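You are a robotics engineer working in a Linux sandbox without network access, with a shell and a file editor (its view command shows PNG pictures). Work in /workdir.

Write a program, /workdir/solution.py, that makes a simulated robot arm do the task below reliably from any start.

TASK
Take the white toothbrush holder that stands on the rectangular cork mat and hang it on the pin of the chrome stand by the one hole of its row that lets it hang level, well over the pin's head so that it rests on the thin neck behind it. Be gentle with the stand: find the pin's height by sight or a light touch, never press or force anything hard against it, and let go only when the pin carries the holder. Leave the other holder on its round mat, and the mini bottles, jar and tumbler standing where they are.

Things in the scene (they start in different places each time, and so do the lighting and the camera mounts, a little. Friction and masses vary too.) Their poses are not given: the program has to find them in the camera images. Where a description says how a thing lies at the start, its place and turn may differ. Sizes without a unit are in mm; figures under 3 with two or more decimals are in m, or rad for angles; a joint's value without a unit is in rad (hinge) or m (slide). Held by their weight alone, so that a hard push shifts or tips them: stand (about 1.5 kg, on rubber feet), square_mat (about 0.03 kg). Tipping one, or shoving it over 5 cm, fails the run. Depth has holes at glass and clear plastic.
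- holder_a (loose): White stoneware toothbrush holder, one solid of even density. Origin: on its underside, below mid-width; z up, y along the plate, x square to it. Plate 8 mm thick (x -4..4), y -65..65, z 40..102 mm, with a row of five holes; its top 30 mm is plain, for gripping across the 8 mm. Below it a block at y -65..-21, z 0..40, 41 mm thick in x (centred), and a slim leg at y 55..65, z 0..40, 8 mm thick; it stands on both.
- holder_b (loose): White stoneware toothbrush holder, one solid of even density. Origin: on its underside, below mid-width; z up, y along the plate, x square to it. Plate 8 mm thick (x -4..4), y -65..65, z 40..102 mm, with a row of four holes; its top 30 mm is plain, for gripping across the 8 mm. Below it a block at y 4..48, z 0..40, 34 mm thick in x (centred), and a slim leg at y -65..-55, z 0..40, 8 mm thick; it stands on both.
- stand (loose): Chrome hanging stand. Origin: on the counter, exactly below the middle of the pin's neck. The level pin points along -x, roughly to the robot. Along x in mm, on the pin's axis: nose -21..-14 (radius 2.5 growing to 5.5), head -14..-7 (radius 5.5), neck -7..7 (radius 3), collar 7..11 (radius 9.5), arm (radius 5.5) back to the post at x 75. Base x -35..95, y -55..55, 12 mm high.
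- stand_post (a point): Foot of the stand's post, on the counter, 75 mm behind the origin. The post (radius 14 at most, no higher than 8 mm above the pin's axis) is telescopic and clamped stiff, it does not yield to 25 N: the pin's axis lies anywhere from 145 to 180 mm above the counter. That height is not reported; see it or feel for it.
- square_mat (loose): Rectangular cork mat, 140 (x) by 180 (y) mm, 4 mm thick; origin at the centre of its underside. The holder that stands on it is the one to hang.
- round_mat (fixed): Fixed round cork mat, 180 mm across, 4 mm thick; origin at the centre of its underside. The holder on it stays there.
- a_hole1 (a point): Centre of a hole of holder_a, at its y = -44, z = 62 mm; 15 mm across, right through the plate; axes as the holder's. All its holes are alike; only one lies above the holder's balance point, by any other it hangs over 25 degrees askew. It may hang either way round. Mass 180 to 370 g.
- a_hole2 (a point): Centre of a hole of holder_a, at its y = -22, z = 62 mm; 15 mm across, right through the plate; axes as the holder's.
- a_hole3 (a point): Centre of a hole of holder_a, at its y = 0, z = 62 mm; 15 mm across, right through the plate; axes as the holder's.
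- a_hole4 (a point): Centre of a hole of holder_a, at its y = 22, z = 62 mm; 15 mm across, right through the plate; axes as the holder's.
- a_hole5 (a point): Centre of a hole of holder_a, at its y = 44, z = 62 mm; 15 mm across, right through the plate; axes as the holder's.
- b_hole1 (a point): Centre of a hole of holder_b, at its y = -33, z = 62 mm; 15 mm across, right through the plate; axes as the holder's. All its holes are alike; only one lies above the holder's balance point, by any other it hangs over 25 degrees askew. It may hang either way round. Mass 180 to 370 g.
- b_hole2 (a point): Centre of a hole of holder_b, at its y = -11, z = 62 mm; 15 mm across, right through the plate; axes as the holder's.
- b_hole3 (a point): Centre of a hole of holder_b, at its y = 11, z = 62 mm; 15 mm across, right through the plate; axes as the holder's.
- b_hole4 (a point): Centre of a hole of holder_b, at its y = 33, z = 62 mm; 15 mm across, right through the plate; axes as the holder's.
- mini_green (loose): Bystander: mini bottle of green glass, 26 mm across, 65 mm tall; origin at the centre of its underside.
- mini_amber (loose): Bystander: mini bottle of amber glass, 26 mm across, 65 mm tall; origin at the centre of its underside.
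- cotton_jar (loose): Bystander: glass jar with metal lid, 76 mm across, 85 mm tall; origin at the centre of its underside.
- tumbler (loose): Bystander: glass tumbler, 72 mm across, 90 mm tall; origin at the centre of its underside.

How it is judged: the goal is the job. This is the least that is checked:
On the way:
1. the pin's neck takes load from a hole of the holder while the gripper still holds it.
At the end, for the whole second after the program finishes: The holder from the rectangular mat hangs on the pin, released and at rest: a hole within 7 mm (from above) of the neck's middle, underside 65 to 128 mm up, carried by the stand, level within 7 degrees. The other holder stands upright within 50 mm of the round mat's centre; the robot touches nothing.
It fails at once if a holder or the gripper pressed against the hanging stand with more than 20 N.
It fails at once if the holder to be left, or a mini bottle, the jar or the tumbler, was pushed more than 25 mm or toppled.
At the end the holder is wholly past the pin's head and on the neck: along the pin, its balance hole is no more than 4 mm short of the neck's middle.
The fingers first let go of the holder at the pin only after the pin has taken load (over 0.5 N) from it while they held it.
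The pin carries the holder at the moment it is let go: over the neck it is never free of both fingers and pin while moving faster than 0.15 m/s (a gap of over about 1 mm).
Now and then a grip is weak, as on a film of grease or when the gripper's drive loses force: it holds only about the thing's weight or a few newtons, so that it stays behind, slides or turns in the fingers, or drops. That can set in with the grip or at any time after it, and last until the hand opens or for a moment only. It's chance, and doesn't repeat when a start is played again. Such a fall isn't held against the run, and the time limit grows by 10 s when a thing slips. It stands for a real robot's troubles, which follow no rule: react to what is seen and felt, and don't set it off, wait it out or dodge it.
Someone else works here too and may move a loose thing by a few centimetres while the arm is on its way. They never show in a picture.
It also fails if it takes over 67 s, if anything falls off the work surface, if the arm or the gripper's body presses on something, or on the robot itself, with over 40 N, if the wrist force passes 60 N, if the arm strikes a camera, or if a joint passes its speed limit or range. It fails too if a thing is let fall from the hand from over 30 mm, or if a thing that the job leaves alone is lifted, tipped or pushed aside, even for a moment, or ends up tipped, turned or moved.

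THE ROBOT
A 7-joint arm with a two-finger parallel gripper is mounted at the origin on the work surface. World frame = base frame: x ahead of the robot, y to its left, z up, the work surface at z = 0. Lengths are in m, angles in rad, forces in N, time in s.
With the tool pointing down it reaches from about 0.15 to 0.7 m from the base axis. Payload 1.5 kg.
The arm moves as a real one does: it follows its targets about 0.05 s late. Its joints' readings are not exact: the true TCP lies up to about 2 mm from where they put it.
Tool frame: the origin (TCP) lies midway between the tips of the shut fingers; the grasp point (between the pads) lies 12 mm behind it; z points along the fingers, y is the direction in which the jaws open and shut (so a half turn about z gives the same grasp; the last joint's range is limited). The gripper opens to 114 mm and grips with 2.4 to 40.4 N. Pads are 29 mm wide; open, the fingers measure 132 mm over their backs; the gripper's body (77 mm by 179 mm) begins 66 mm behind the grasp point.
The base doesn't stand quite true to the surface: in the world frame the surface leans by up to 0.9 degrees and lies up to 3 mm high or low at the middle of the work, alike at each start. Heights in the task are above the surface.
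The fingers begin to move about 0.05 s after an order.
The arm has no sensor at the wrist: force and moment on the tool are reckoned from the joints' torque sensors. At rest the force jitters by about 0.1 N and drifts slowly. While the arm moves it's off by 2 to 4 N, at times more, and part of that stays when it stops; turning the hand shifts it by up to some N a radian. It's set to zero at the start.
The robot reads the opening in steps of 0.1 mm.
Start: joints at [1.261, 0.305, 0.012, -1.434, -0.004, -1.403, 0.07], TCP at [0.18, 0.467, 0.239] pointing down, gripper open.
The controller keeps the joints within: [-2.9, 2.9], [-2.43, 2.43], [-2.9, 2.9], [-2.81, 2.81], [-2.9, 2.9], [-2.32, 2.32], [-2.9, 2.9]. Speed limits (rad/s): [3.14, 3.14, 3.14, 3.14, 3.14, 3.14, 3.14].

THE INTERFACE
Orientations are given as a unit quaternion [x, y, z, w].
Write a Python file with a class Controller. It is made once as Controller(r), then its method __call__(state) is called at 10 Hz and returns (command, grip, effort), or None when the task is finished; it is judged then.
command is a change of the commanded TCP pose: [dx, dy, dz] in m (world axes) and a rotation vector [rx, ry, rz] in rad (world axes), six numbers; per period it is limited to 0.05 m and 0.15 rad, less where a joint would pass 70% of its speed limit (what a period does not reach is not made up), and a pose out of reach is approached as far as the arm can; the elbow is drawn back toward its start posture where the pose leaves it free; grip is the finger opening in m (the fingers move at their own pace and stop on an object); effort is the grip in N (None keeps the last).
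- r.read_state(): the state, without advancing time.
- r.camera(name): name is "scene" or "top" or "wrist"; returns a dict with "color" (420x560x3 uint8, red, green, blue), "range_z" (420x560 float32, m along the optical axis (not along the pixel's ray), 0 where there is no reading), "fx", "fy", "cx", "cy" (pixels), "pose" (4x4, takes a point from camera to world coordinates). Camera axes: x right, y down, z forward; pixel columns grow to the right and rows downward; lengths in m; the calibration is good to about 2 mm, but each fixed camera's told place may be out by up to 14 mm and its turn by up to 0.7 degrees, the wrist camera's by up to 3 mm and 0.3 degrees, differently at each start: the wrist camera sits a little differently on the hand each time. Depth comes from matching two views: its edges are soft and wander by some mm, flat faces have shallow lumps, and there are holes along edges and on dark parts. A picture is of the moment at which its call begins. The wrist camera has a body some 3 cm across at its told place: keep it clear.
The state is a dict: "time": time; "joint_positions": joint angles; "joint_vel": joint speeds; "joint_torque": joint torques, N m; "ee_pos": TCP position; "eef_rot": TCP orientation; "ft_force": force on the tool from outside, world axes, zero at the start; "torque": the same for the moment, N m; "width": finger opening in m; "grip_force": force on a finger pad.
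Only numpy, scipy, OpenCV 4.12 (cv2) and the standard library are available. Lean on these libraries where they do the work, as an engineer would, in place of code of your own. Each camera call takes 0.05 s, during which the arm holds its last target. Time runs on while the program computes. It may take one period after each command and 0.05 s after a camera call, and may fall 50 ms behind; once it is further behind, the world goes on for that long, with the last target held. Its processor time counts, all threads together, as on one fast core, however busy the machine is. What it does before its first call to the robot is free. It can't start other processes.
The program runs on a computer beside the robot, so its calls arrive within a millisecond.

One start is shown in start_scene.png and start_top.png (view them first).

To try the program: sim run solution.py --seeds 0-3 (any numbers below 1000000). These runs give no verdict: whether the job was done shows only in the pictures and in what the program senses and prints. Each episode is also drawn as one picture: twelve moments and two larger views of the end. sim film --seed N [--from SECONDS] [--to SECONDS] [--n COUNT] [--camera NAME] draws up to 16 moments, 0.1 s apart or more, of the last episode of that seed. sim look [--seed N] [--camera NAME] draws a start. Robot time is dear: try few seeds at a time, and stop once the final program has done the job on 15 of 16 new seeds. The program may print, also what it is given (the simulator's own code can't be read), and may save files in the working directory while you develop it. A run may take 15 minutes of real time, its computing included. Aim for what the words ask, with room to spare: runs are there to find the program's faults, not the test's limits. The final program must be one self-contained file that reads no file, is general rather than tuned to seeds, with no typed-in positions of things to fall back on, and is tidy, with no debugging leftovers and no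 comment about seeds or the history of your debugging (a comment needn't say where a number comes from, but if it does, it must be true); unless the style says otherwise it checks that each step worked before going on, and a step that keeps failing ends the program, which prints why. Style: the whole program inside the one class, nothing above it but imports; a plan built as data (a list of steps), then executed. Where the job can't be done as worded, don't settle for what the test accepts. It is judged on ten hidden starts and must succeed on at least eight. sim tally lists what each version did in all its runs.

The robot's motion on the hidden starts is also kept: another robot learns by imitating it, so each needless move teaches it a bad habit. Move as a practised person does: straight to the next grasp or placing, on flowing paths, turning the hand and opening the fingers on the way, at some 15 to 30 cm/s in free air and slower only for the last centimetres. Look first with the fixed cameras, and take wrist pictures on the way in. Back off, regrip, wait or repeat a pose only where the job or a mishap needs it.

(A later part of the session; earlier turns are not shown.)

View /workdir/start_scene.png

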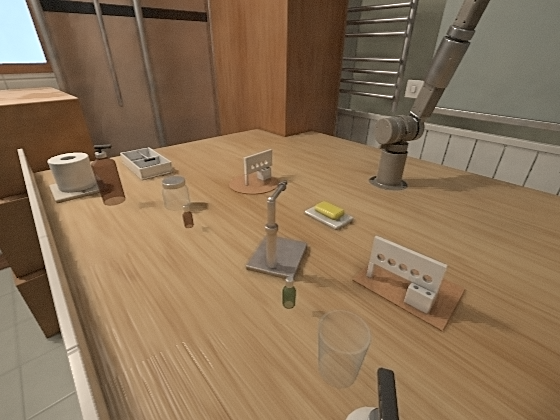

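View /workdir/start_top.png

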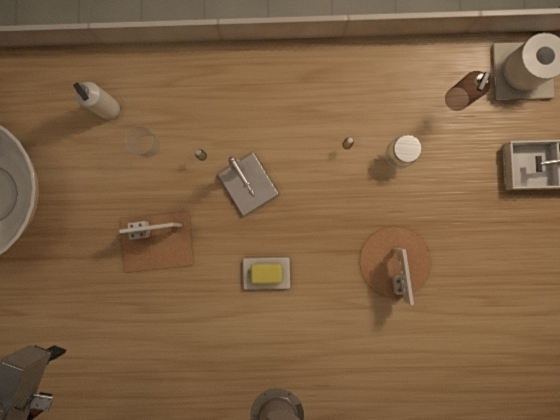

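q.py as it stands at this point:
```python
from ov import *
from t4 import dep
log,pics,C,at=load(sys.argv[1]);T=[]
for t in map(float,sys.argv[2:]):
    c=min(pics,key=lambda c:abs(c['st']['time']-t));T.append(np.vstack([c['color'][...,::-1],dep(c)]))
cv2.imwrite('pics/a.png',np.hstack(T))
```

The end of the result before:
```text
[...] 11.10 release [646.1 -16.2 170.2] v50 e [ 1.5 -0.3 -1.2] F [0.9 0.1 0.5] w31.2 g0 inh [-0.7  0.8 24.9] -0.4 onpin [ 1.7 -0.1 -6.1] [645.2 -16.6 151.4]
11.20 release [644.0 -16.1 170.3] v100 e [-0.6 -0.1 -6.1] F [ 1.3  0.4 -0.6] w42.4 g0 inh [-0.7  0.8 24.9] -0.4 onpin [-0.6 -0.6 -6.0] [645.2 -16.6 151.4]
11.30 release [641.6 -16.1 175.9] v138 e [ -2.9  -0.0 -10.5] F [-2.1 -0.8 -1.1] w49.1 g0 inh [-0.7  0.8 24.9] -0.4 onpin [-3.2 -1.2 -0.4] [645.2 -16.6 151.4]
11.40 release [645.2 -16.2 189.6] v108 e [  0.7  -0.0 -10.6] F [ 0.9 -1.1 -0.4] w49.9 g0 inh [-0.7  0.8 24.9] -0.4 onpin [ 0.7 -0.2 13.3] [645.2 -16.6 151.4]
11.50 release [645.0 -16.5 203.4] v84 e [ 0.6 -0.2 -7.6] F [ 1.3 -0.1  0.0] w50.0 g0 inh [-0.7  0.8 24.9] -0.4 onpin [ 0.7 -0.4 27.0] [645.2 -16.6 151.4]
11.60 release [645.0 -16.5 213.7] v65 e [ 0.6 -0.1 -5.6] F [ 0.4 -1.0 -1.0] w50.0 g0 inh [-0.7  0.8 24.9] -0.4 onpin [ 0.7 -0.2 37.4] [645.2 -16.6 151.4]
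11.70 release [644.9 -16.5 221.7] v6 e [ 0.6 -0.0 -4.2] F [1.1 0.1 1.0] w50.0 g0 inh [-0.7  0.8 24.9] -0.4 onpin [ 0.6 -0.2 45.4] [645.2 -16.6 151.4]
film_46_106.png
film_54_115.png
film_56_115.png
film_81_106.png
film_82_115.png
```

```bash
cd /workdir && sim run solution.py --seeds 300-307 | grep -v drawn
cat > ends.py <<'E'
import sys,glob,os,cv2,numpy as np
T=[]
for s in range(int(sys.argv[1]),int(sys.argv[2])+1):
    im=cv2.imread(max(glob.glob(f'pics/film*_{s}.png'),key=os.path.getmtime))[675:].copy();cv2.putText(im,str(s),(10,60),0,1.2,(0,0,255),3);T.append(im)
cv2.imwrite('pics/a.png',np.vstack([np.hstack(T[i:i+2]) for i in range(0,len(T),2)]))
E
python3 ends.py 300 307
```

View /workdir/pics/a.png

```text
seed 300: ran (14.58 s, 0.18 s of it while the program computed)
  peaks (forces smoothed over 0.04 s; joint_speed as a share of its limit): {'wrist_N': 7.26, 'joint_speed': 0.35}; upsets: ['stand was moved 15 mm at 8.1 s']
  printed:
    13.2 s: the holder hangs 1.0 mm from the neck's middle, its hole 4.7 mm below the pin's axis, 0.0 degrees off level
seed 301: ran (12.0 s, 0.3 s of it while the program computed)
  peaks (forces smoothed over 0.04 s; joint_speed as a share of its limit): {'wrist_N': 6.38, 'joint_speed': 0.28}; upsets: ['stand was moved 23 mm at 5.5 s']
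  printed:
    10.7 s: the holder hangs -1.5 mm from the neck's middle, its hole 4.6 mm below the pin's axis, 0.6 degrees off level
seed 302: ran (12.54 s, 0.29 s of it while the program computed)
  peaks (forces smoothed over 0.04 s; joint_speed as a share of its limit): {'wrist_N': 5.82, 'joint_speed': 0.36}; upsets: ['stand was moved 35 mm at 5.1 s']
  printed:
    11.2 s: the holder hangs -0.6 mm from the neck's middle, its hole 4.7 mm below the pin's axis, 0.3 degrees off level
seed 303: ran (12.07 s, 0.27 s of it while the program computed)
  peaks (forces smoothed over 0.04 s; joint_speed as a share of its limit): {'wrist_N': 5.61, 'joint_speed': 0.38}
  printed:
    10.7 s: the holder hangs -0.2 mm from the neck's middle, its hole 4.5 mm below the pin's axis, -0.4 degrees off level
seed 304: ran (11.31 s, 0.26 s of it while the program computed)
  peaks (forces smoothed over 0.04 s; joint_speed as a share of its limit): {'wrist_N': 6.61, 'joint_speed': 0.44}
  printed:
    10.0 s: the holder hangs -0.5 mm from the neck's middle, its hole 4.6 mm below the pin's axis, 1.6 degrees off level
seed 305: ran (12.53 s, 0.23 s of it while the program computed)
  peaks (forces smoothed over 0.04 s; joint_speed as a share of its limit): {'wrist_N': 5.35, 'joint_speed': 0.43}; upsets: ['stand was moved 32 mm at 5.3 s']
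  printed:
    11.2 s: the holder hangs -0.7 mm from the neck's middle, its hole 4.7 mm below the pin's axis, 0.2 degrees off level
seed 306: ran (13.01 s, 0.26 s of it while the program computed)
  peaks (forces smoothed over 0.04 s; joint_speed as a share of its limit): {'wrist_N': 5.89, 'joint_speed': 0.53}; upsets: ['stand was moved 31 mm at 5.2 s']
  printed:
    11.7 s: the holder hangs 0.6 mm from the neck's middle, its hole 4.6 mm below the pin's axis, -0.7 degrees off level
seed 307: ran (17.32 s, 0.22 s of it while the program computed)
  peaks (forces smoothed over 0.04 s; joint_speed as a share of its limit): {'wrist_N': 7.64, 'joint_speed': 0.36}
  printed:
    16.0 s: the holder hangs 0.4 mm from the neck's middle, its hole 4.4 mm below the pin's axis, -1.8 degrees off level
8 run
```

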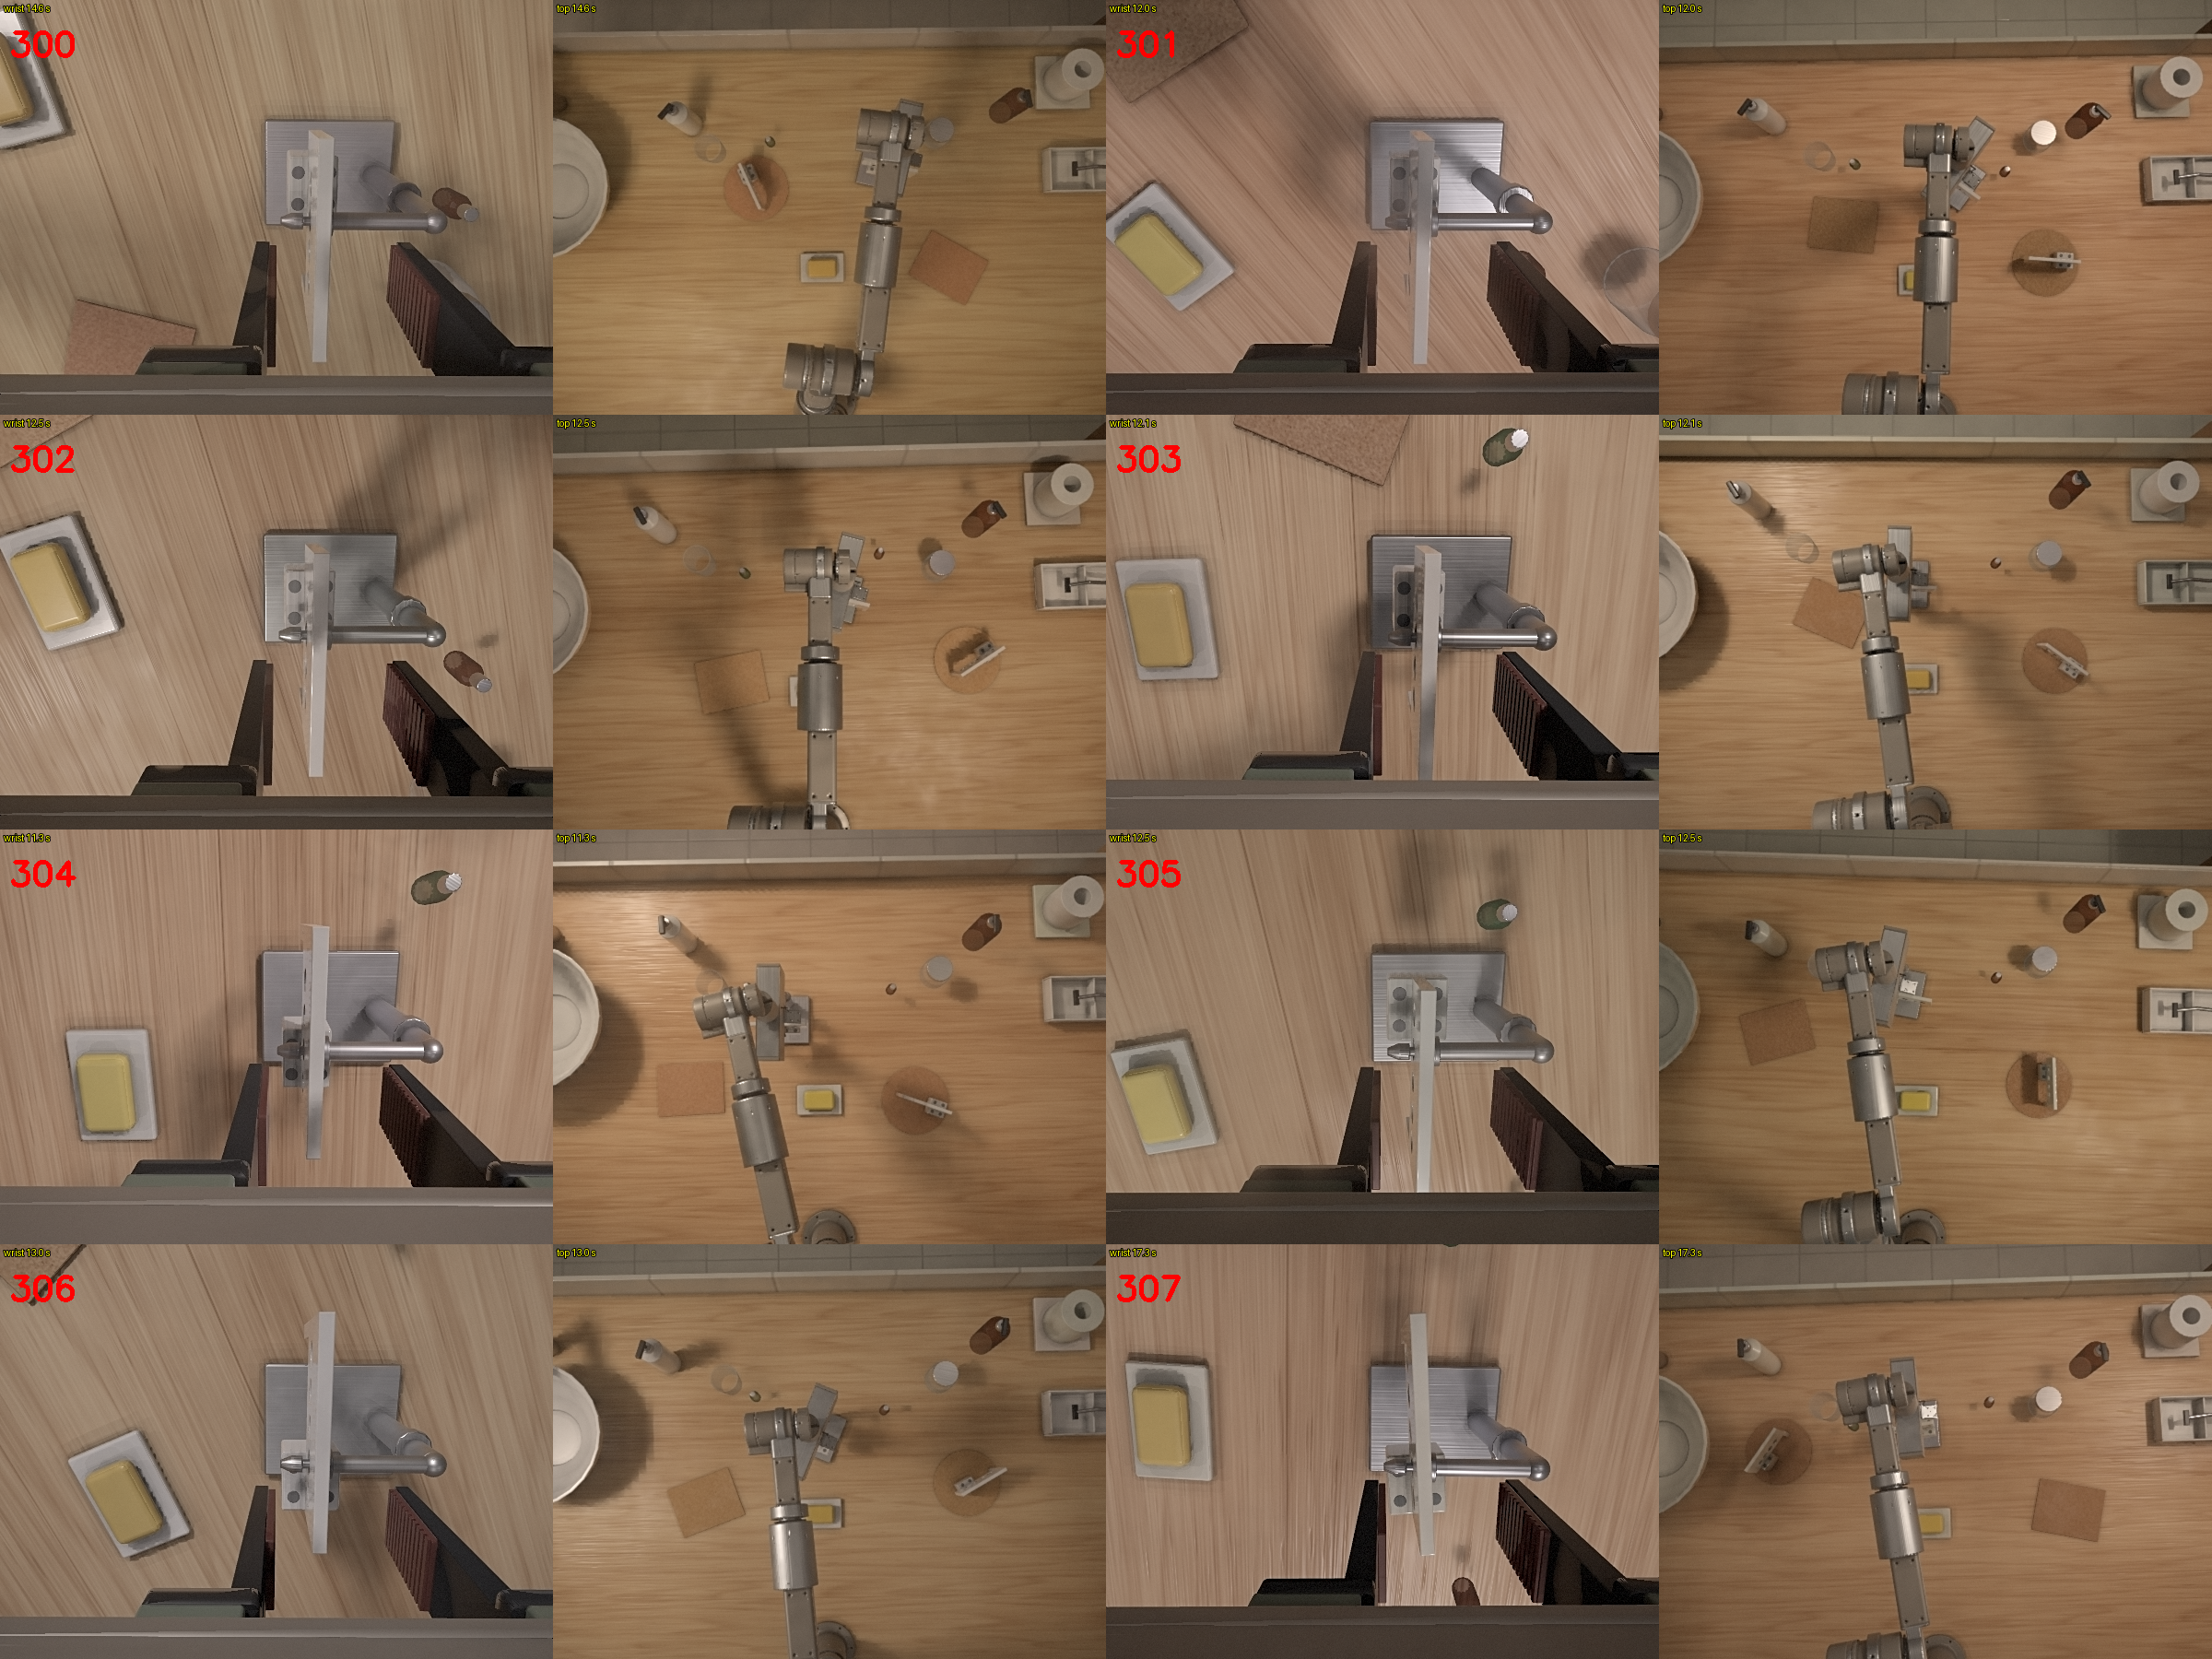

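```bash
cd /workdir && sim film --seed 307 --from 5 --to 16 --n 16 --camera wrist; cp $(ls -t pics/film*307.png | head -1) pics/b.png; sim run solution.py --seeds 308-315 | grep -v drawn; python3 ends.py 308 315
```

View /workdir/pics/a.png

View /workdir/pics/b.png

```text
picture: /workdir/pics/part_0_307.png
seed 308: ran (12.04 s, 0.24 s of it while the program computed)
  peaks (forces smoothed over 0.04 s; joint_speed as a share of its limit): {'wrist_N': 7.09, 'joint_speed': 0.41}; upsets: ['stand was moved 21 mm at 5.2 s']
  printed:
    10.7 s: the holder hangs -0.6 mm from the neck's middle, its hole 4.6 mm below the pin's axis, -0.2 degrees off level
seed 309: ran (12.8 s, 0.25 s of it while the program computed)
  peaks (forces smoothed over 0.04 s; joint_speed as a share of its limit): {'wrist_N': 6.59, 'joint_speed': 0.41}
  printed:
    11.4 s: the holder hangs 0.2 mm from the neck's middle, its hole 4.6 mm below the pin's axis, 1.9 degrees off level
seed 310: ran (14.2 s, 0.2 s of it while the program computed)
  peaks (forces smoothed over 0.04 s; joint_speed as a share of its limit): {'wrist_N': 7.49, 'joint_speed': 0.32}
  printed:
    12.8 s: the holder hangs 0.5 mm from the neck's middle, its hole 4.5 mm below the pin's axis, 0.6 degrees off level
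seed 311: ran (15.29 s, 0.24 s of it while the program computed)
  peaks (forces smoothed over 0.04 s; joint_speed as a share of its limit): {'wrist_N': 6.92, 'joint_speed': 0.37}
  printed:
    13.9 s: the holder hangs 0.6 mm from the neck's middle, its hole 4.5 mm below the pin's axis, -1.3 degrees off level
seed 312: ran (15.83 s, 0.13 s of it while the program computed)
  peaks (forces smoothed over 0.04 s; joint_speed as a share of its limit): {'wrist_N': 6.95, 'joint_speed': 0.46}; upsets: ['stand was moved 31 mm at 8.3 s']
  printed:
    14.5 s: the holder hangs 0.9 mm from the neck's middle, its hole 4.4 mm below the pin's axis, 1.7 degrees off level
seed 313: ran (12.66 s, 0.36 s of it while the program computed)
  peaks (forces smoothed over 0.04 s; joint_speed as a share of its limit): {'wrist_N': 6.72, 'joint_speed': 0.58}; upsets: ['stand was moved 16 mm at 4.8 s']
  printed:
    11.3 s: the holder hangs -1.0 mm from the neck's middle, its hole 4.6 mm below the pin's axis, -2.0 degrees off level
seed 314: ran (14.7 s, 0.25 s of it while the program computed)
  peaks (forces smoothed over 0.04 s; joint_speed as a share of its limit): {'wrist_N': 7.55, 'joint_speed': 0.36}; upsets: ['stand was moved 18 mm at 7.5 s']
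  printed:
    13.3 s: the holder hangs -0.2 mm from the neck's middle, its hole 4.5 mm below the pin's axis, 0.0 degrees off level
seed 315: ran (11.6 s, 0.2 s of it while the program computed)
  peaks (forces smoothed over 0.04 s; joint_speed as a share of its limit): {'wrist_N': 6.41, 'joint_speed': 0.37}
  printed:
    10.2 s: the holder hangs 0.7 mm from the neck's middle, its hole 4.5 mm below the pin's axis, 0.3 degrees off level
8 run
```

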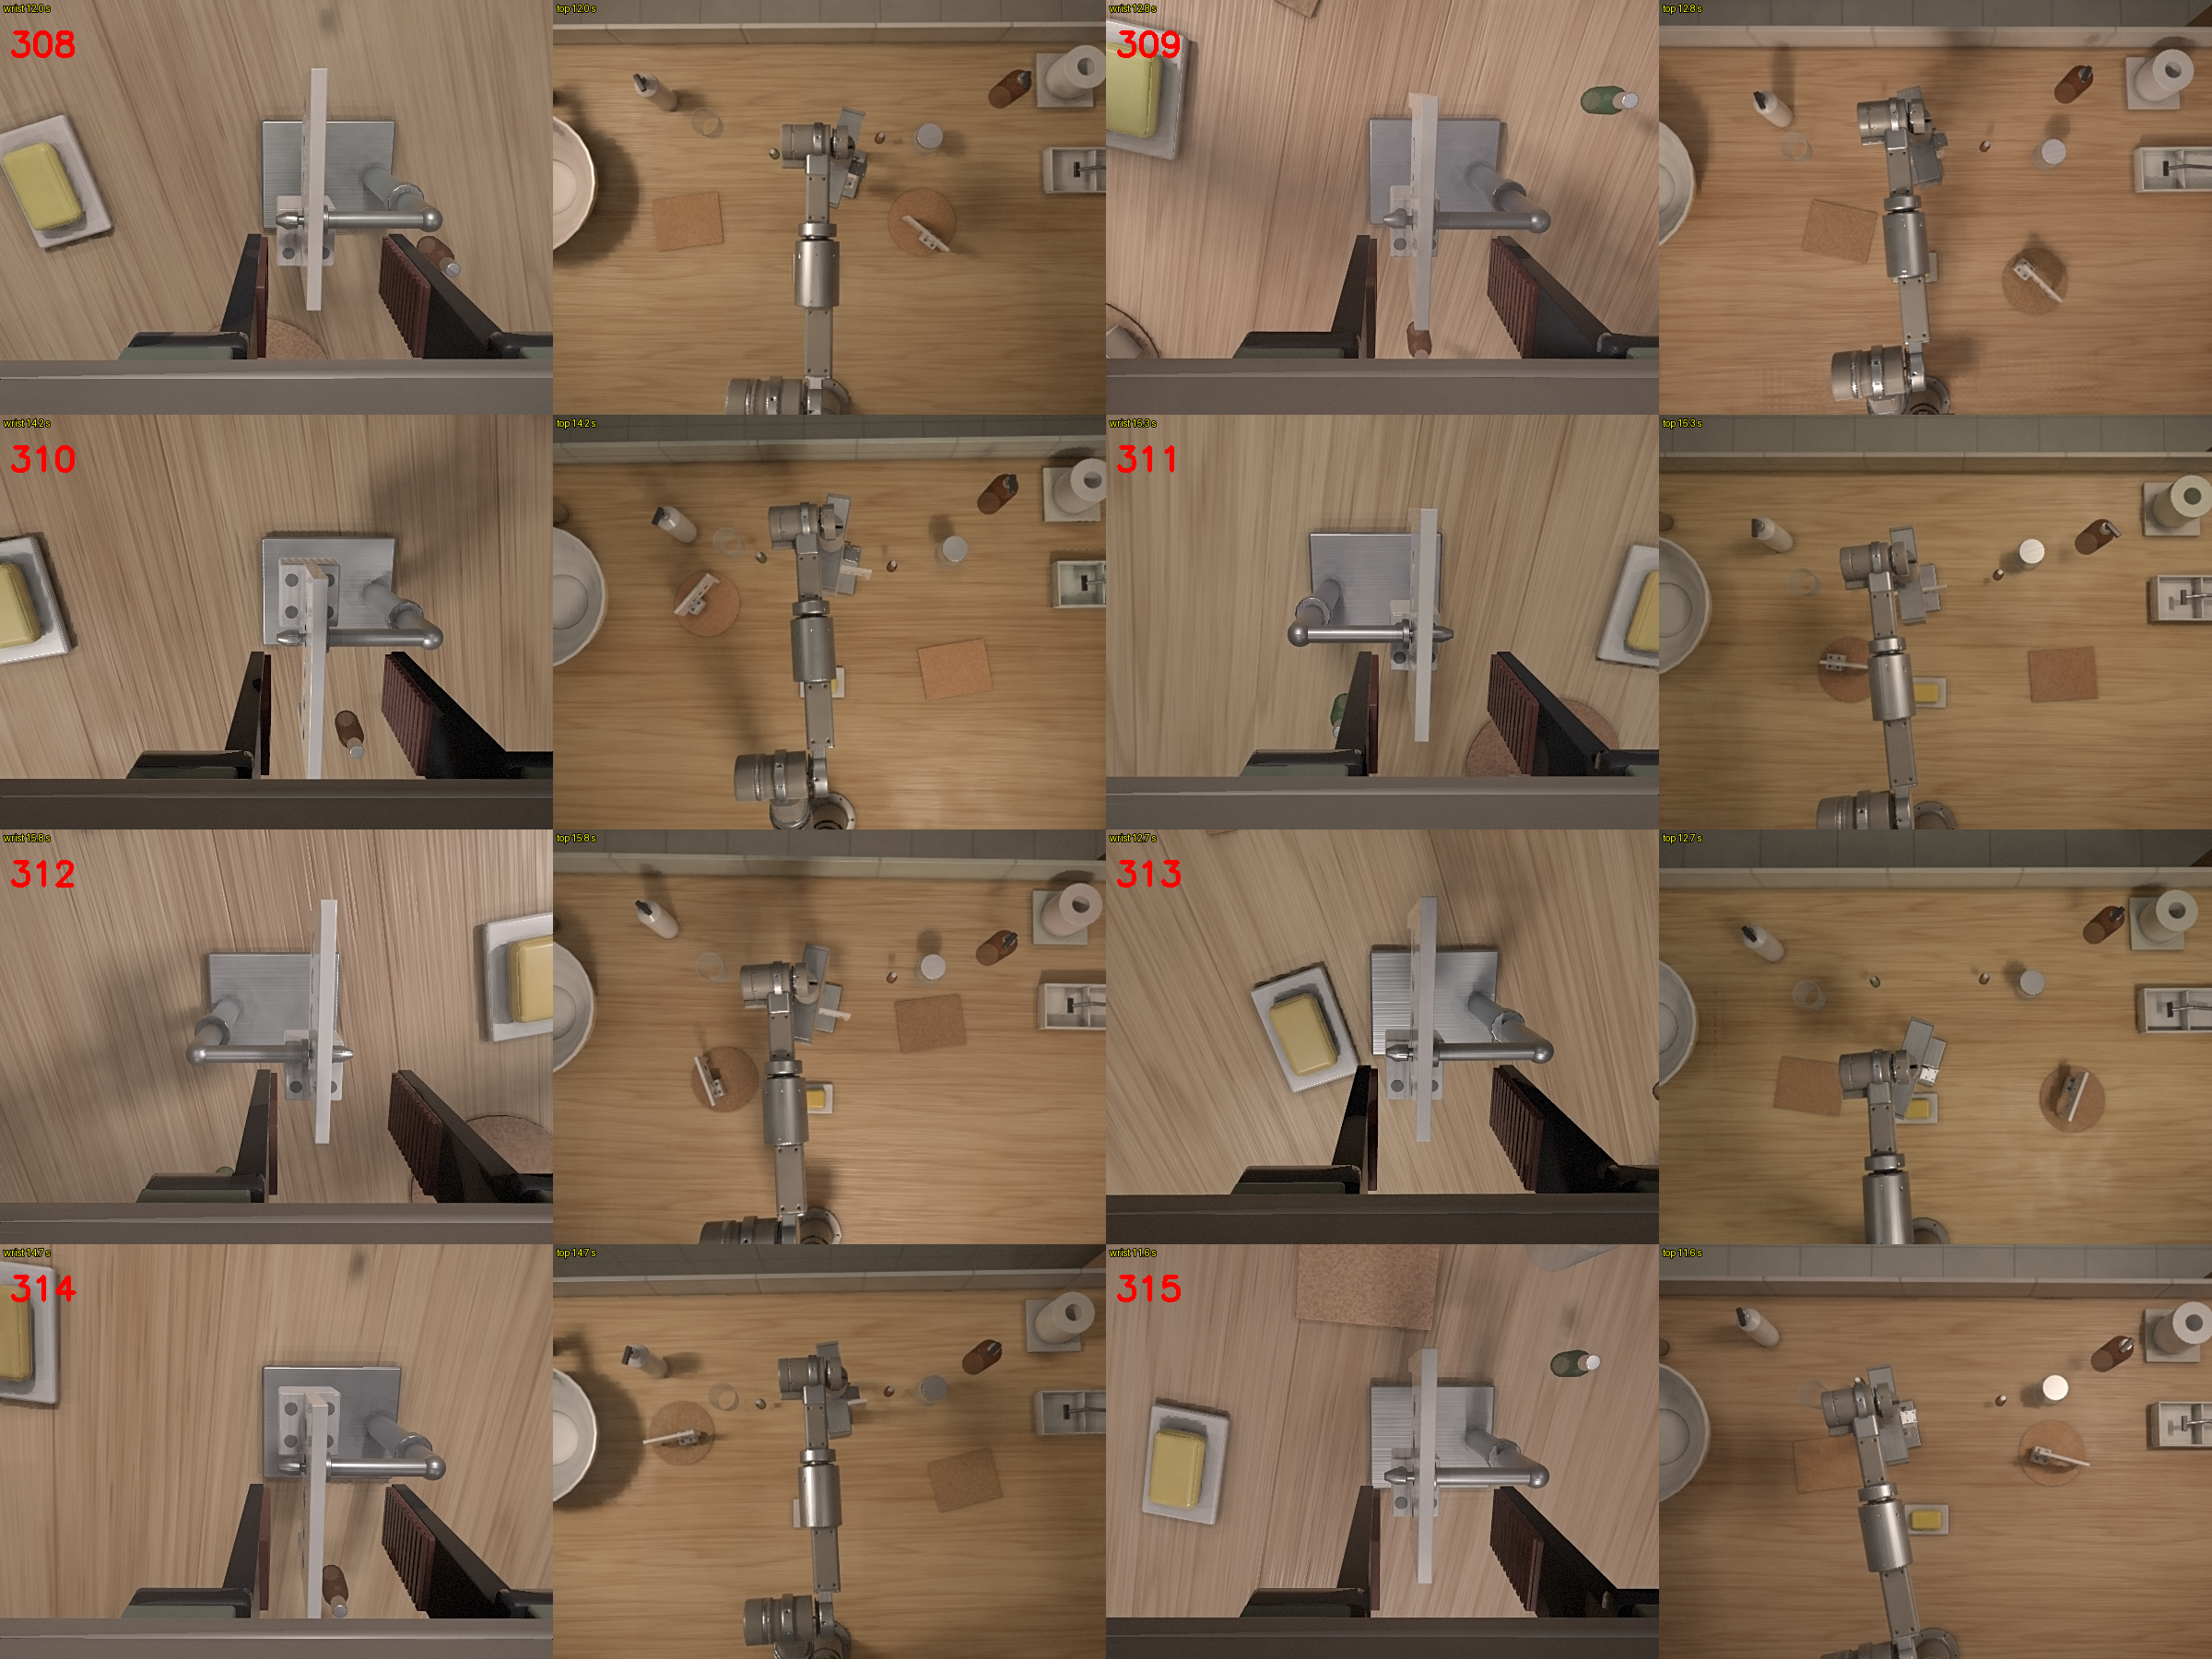

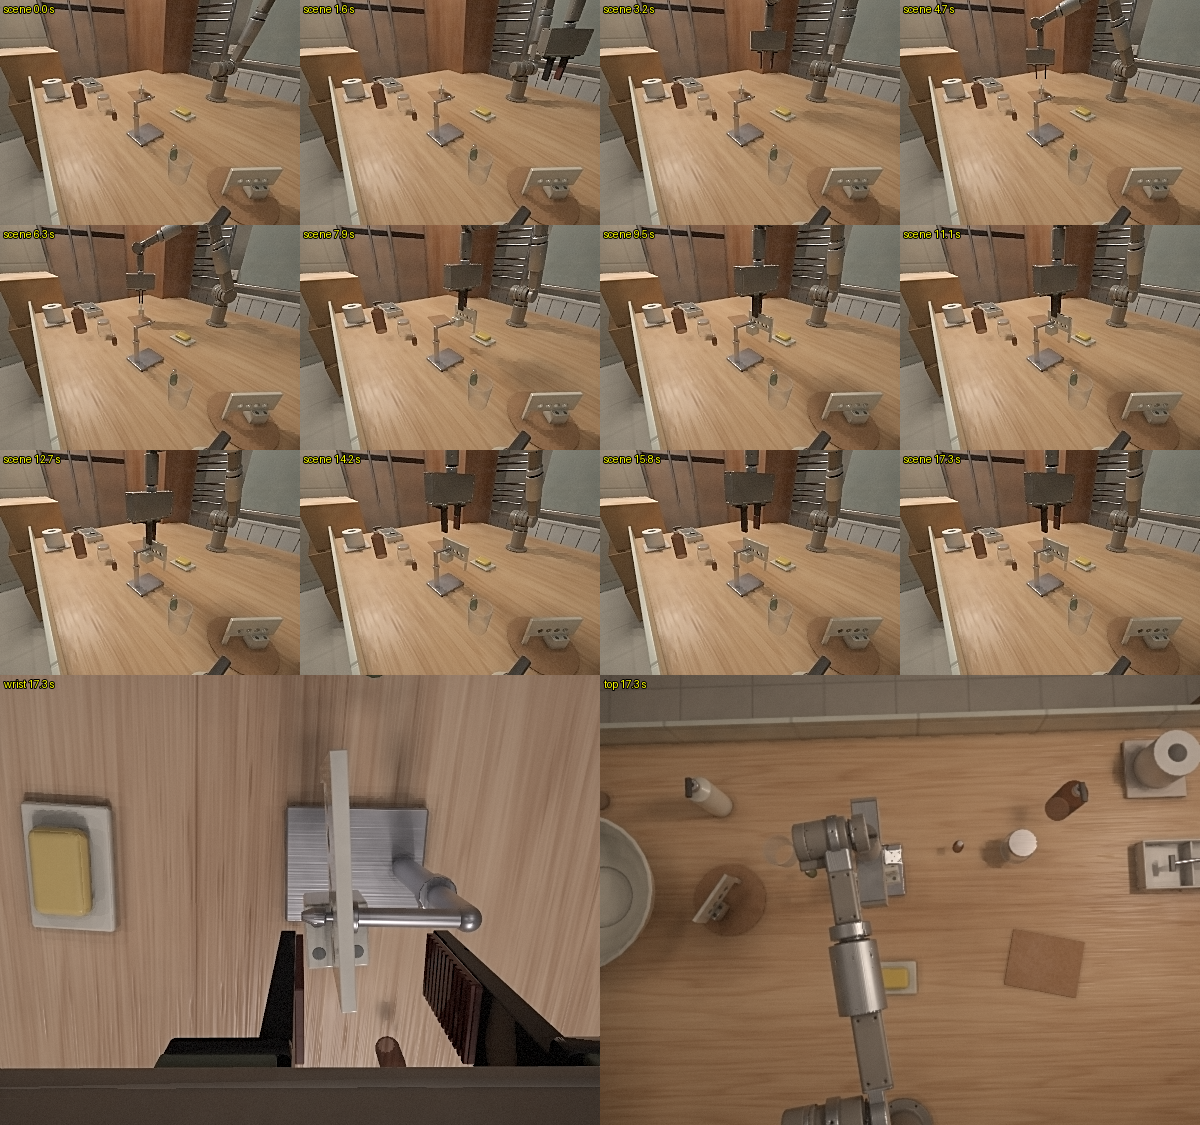

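```bash
cd /workdir && sim film --seed 307 --from 12.7 --to 15.7 --n 16 --camera wrist; sim tally | tail -15; python3 -m pyflakes solution.py; grep -n "print\|open(" solution.py; wc -l solution.py
```

```text
picture: /workdir/pics/part_1_307.png
versions 1-7: 31 runs
version 8, inj_17.py: 1 runs, on seeds 17; peak wrist force 7 N, highest fall 0 mm, largest shift of a thing to be left alone 0 mm
version 9, inj_16.py: 1 runs, on seeds 16; peak wrist force 8 N, highest fall 0 mm, largest shift of a thing to be left alone 0 mm
version 10, inj_19.py: 1 runs, on seeds 19; peak wrist force 6 N, highest fall 0 mm, largest shift of a thing to be left alone 0 mm
version 11, inj_23.py: 1 runs, on seeds 23; peak wrist force 7 N, highest fall 0 mm, largest shift of a thing to be left alone 0 mm
version 12, inj_22.py: 1 runs, on seeds 22; peak wrist force 10 N, highest fall 0 mm, largest shift of a thing to be left alone 0 mm
version 13, inj_21.py: 1 runs, on seeds 21; peak wrist force 7 N, highest fall 1 mm, largest shift of a thing to be left alone 0 mm
version 14, inj_20.py: 1 runs, on seeds 20; peak wrist force 6 N, highest fall 0 mm, largest shift of a thing to be left alone 0 mm
version 15, solution.py: 16 runs, on seeds 100-115; peak wrist force 14 N, highest fall 0 mm, largest shift of a thing to be left alone 0 mm
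version 16, grab.py: 25 runs, on seeds 106,200-223; peak wrist force 0 N, highest fall 0 mm, largest shift of a thing to be left alone 0 mm
version 17, dbg.py: 1 runs, on seeds 115; peak wrist force 22 N, highest fall 1 mm, largest shift of a thing to be left alone 0 mm
version 18, dbg.py: 2 runs, on seeds 106,115; peak wrist force 8 N, highest fall 0 mm, largest shift of a thing to be left alone 0 mm
version 19, solution.py as it stands: 16 runs, on seeds 300-315; peak wrist force 8 N, highest fall 0 mm, largest shift of a thing to be left alone 0 mm
111:                print(f"{self.state['time']:.1f} s: {name}: {why}")
114:                    print(f"giving up: {name} has failed {self.MAX_TRIES} times")
280:        print(f"{self.state['time']:.1f} s: the holder hangs {report}")
426:        footprint = spots[:, None] + np.linspace(-0.05, 0.05, 5)[:, None] * self.holder[:2, 1]
427:        pixels = self._project(self.overview, self._raised(self.overview.plane, footprint, 0))
859:    def _in_the_open(self, view, point):
896:                    if self._in_the_open(view, self._apply(middle, (0, y, self.PLATE_TOP)))]
970:        nose_seen = self._in_the_open(view, points[tip])
1003 solution.py
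```

View /workdir/pics/part_1_307.png

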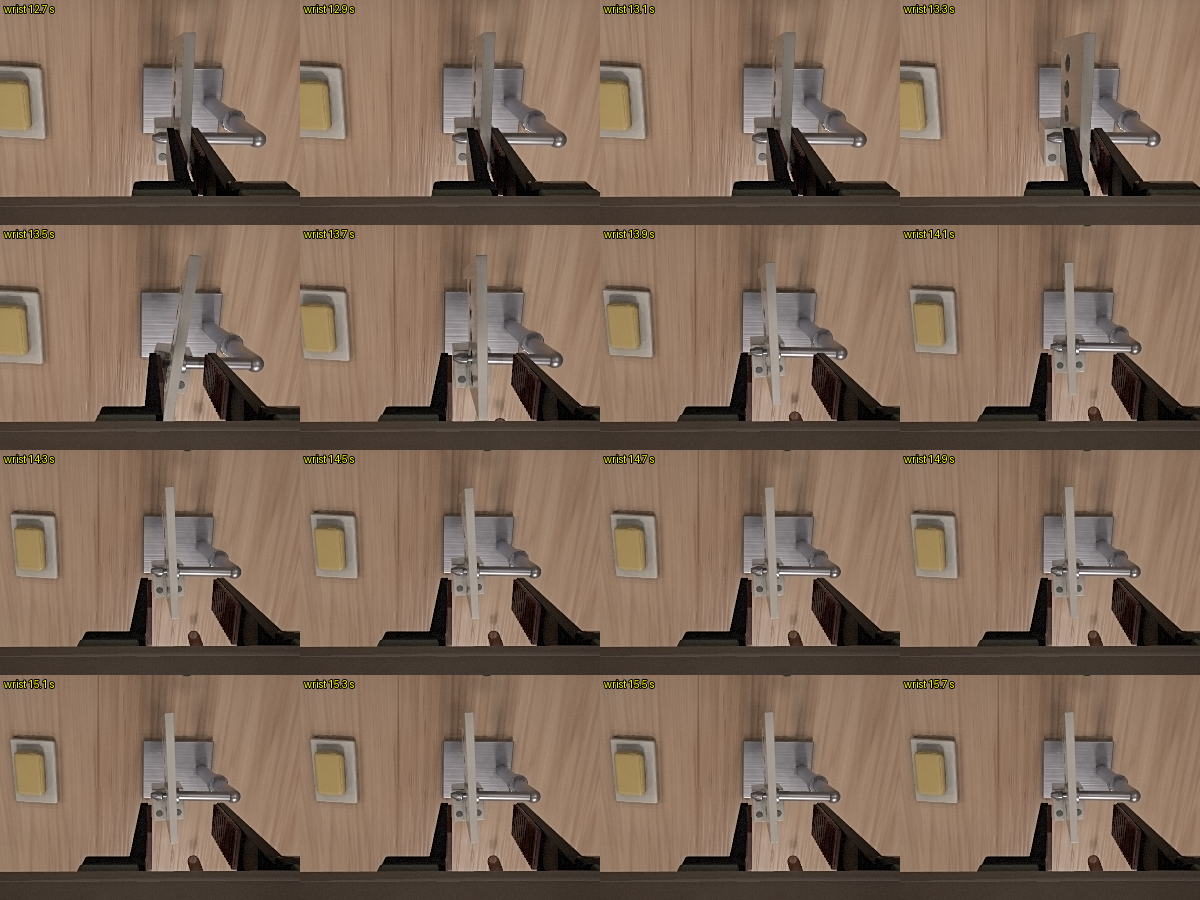

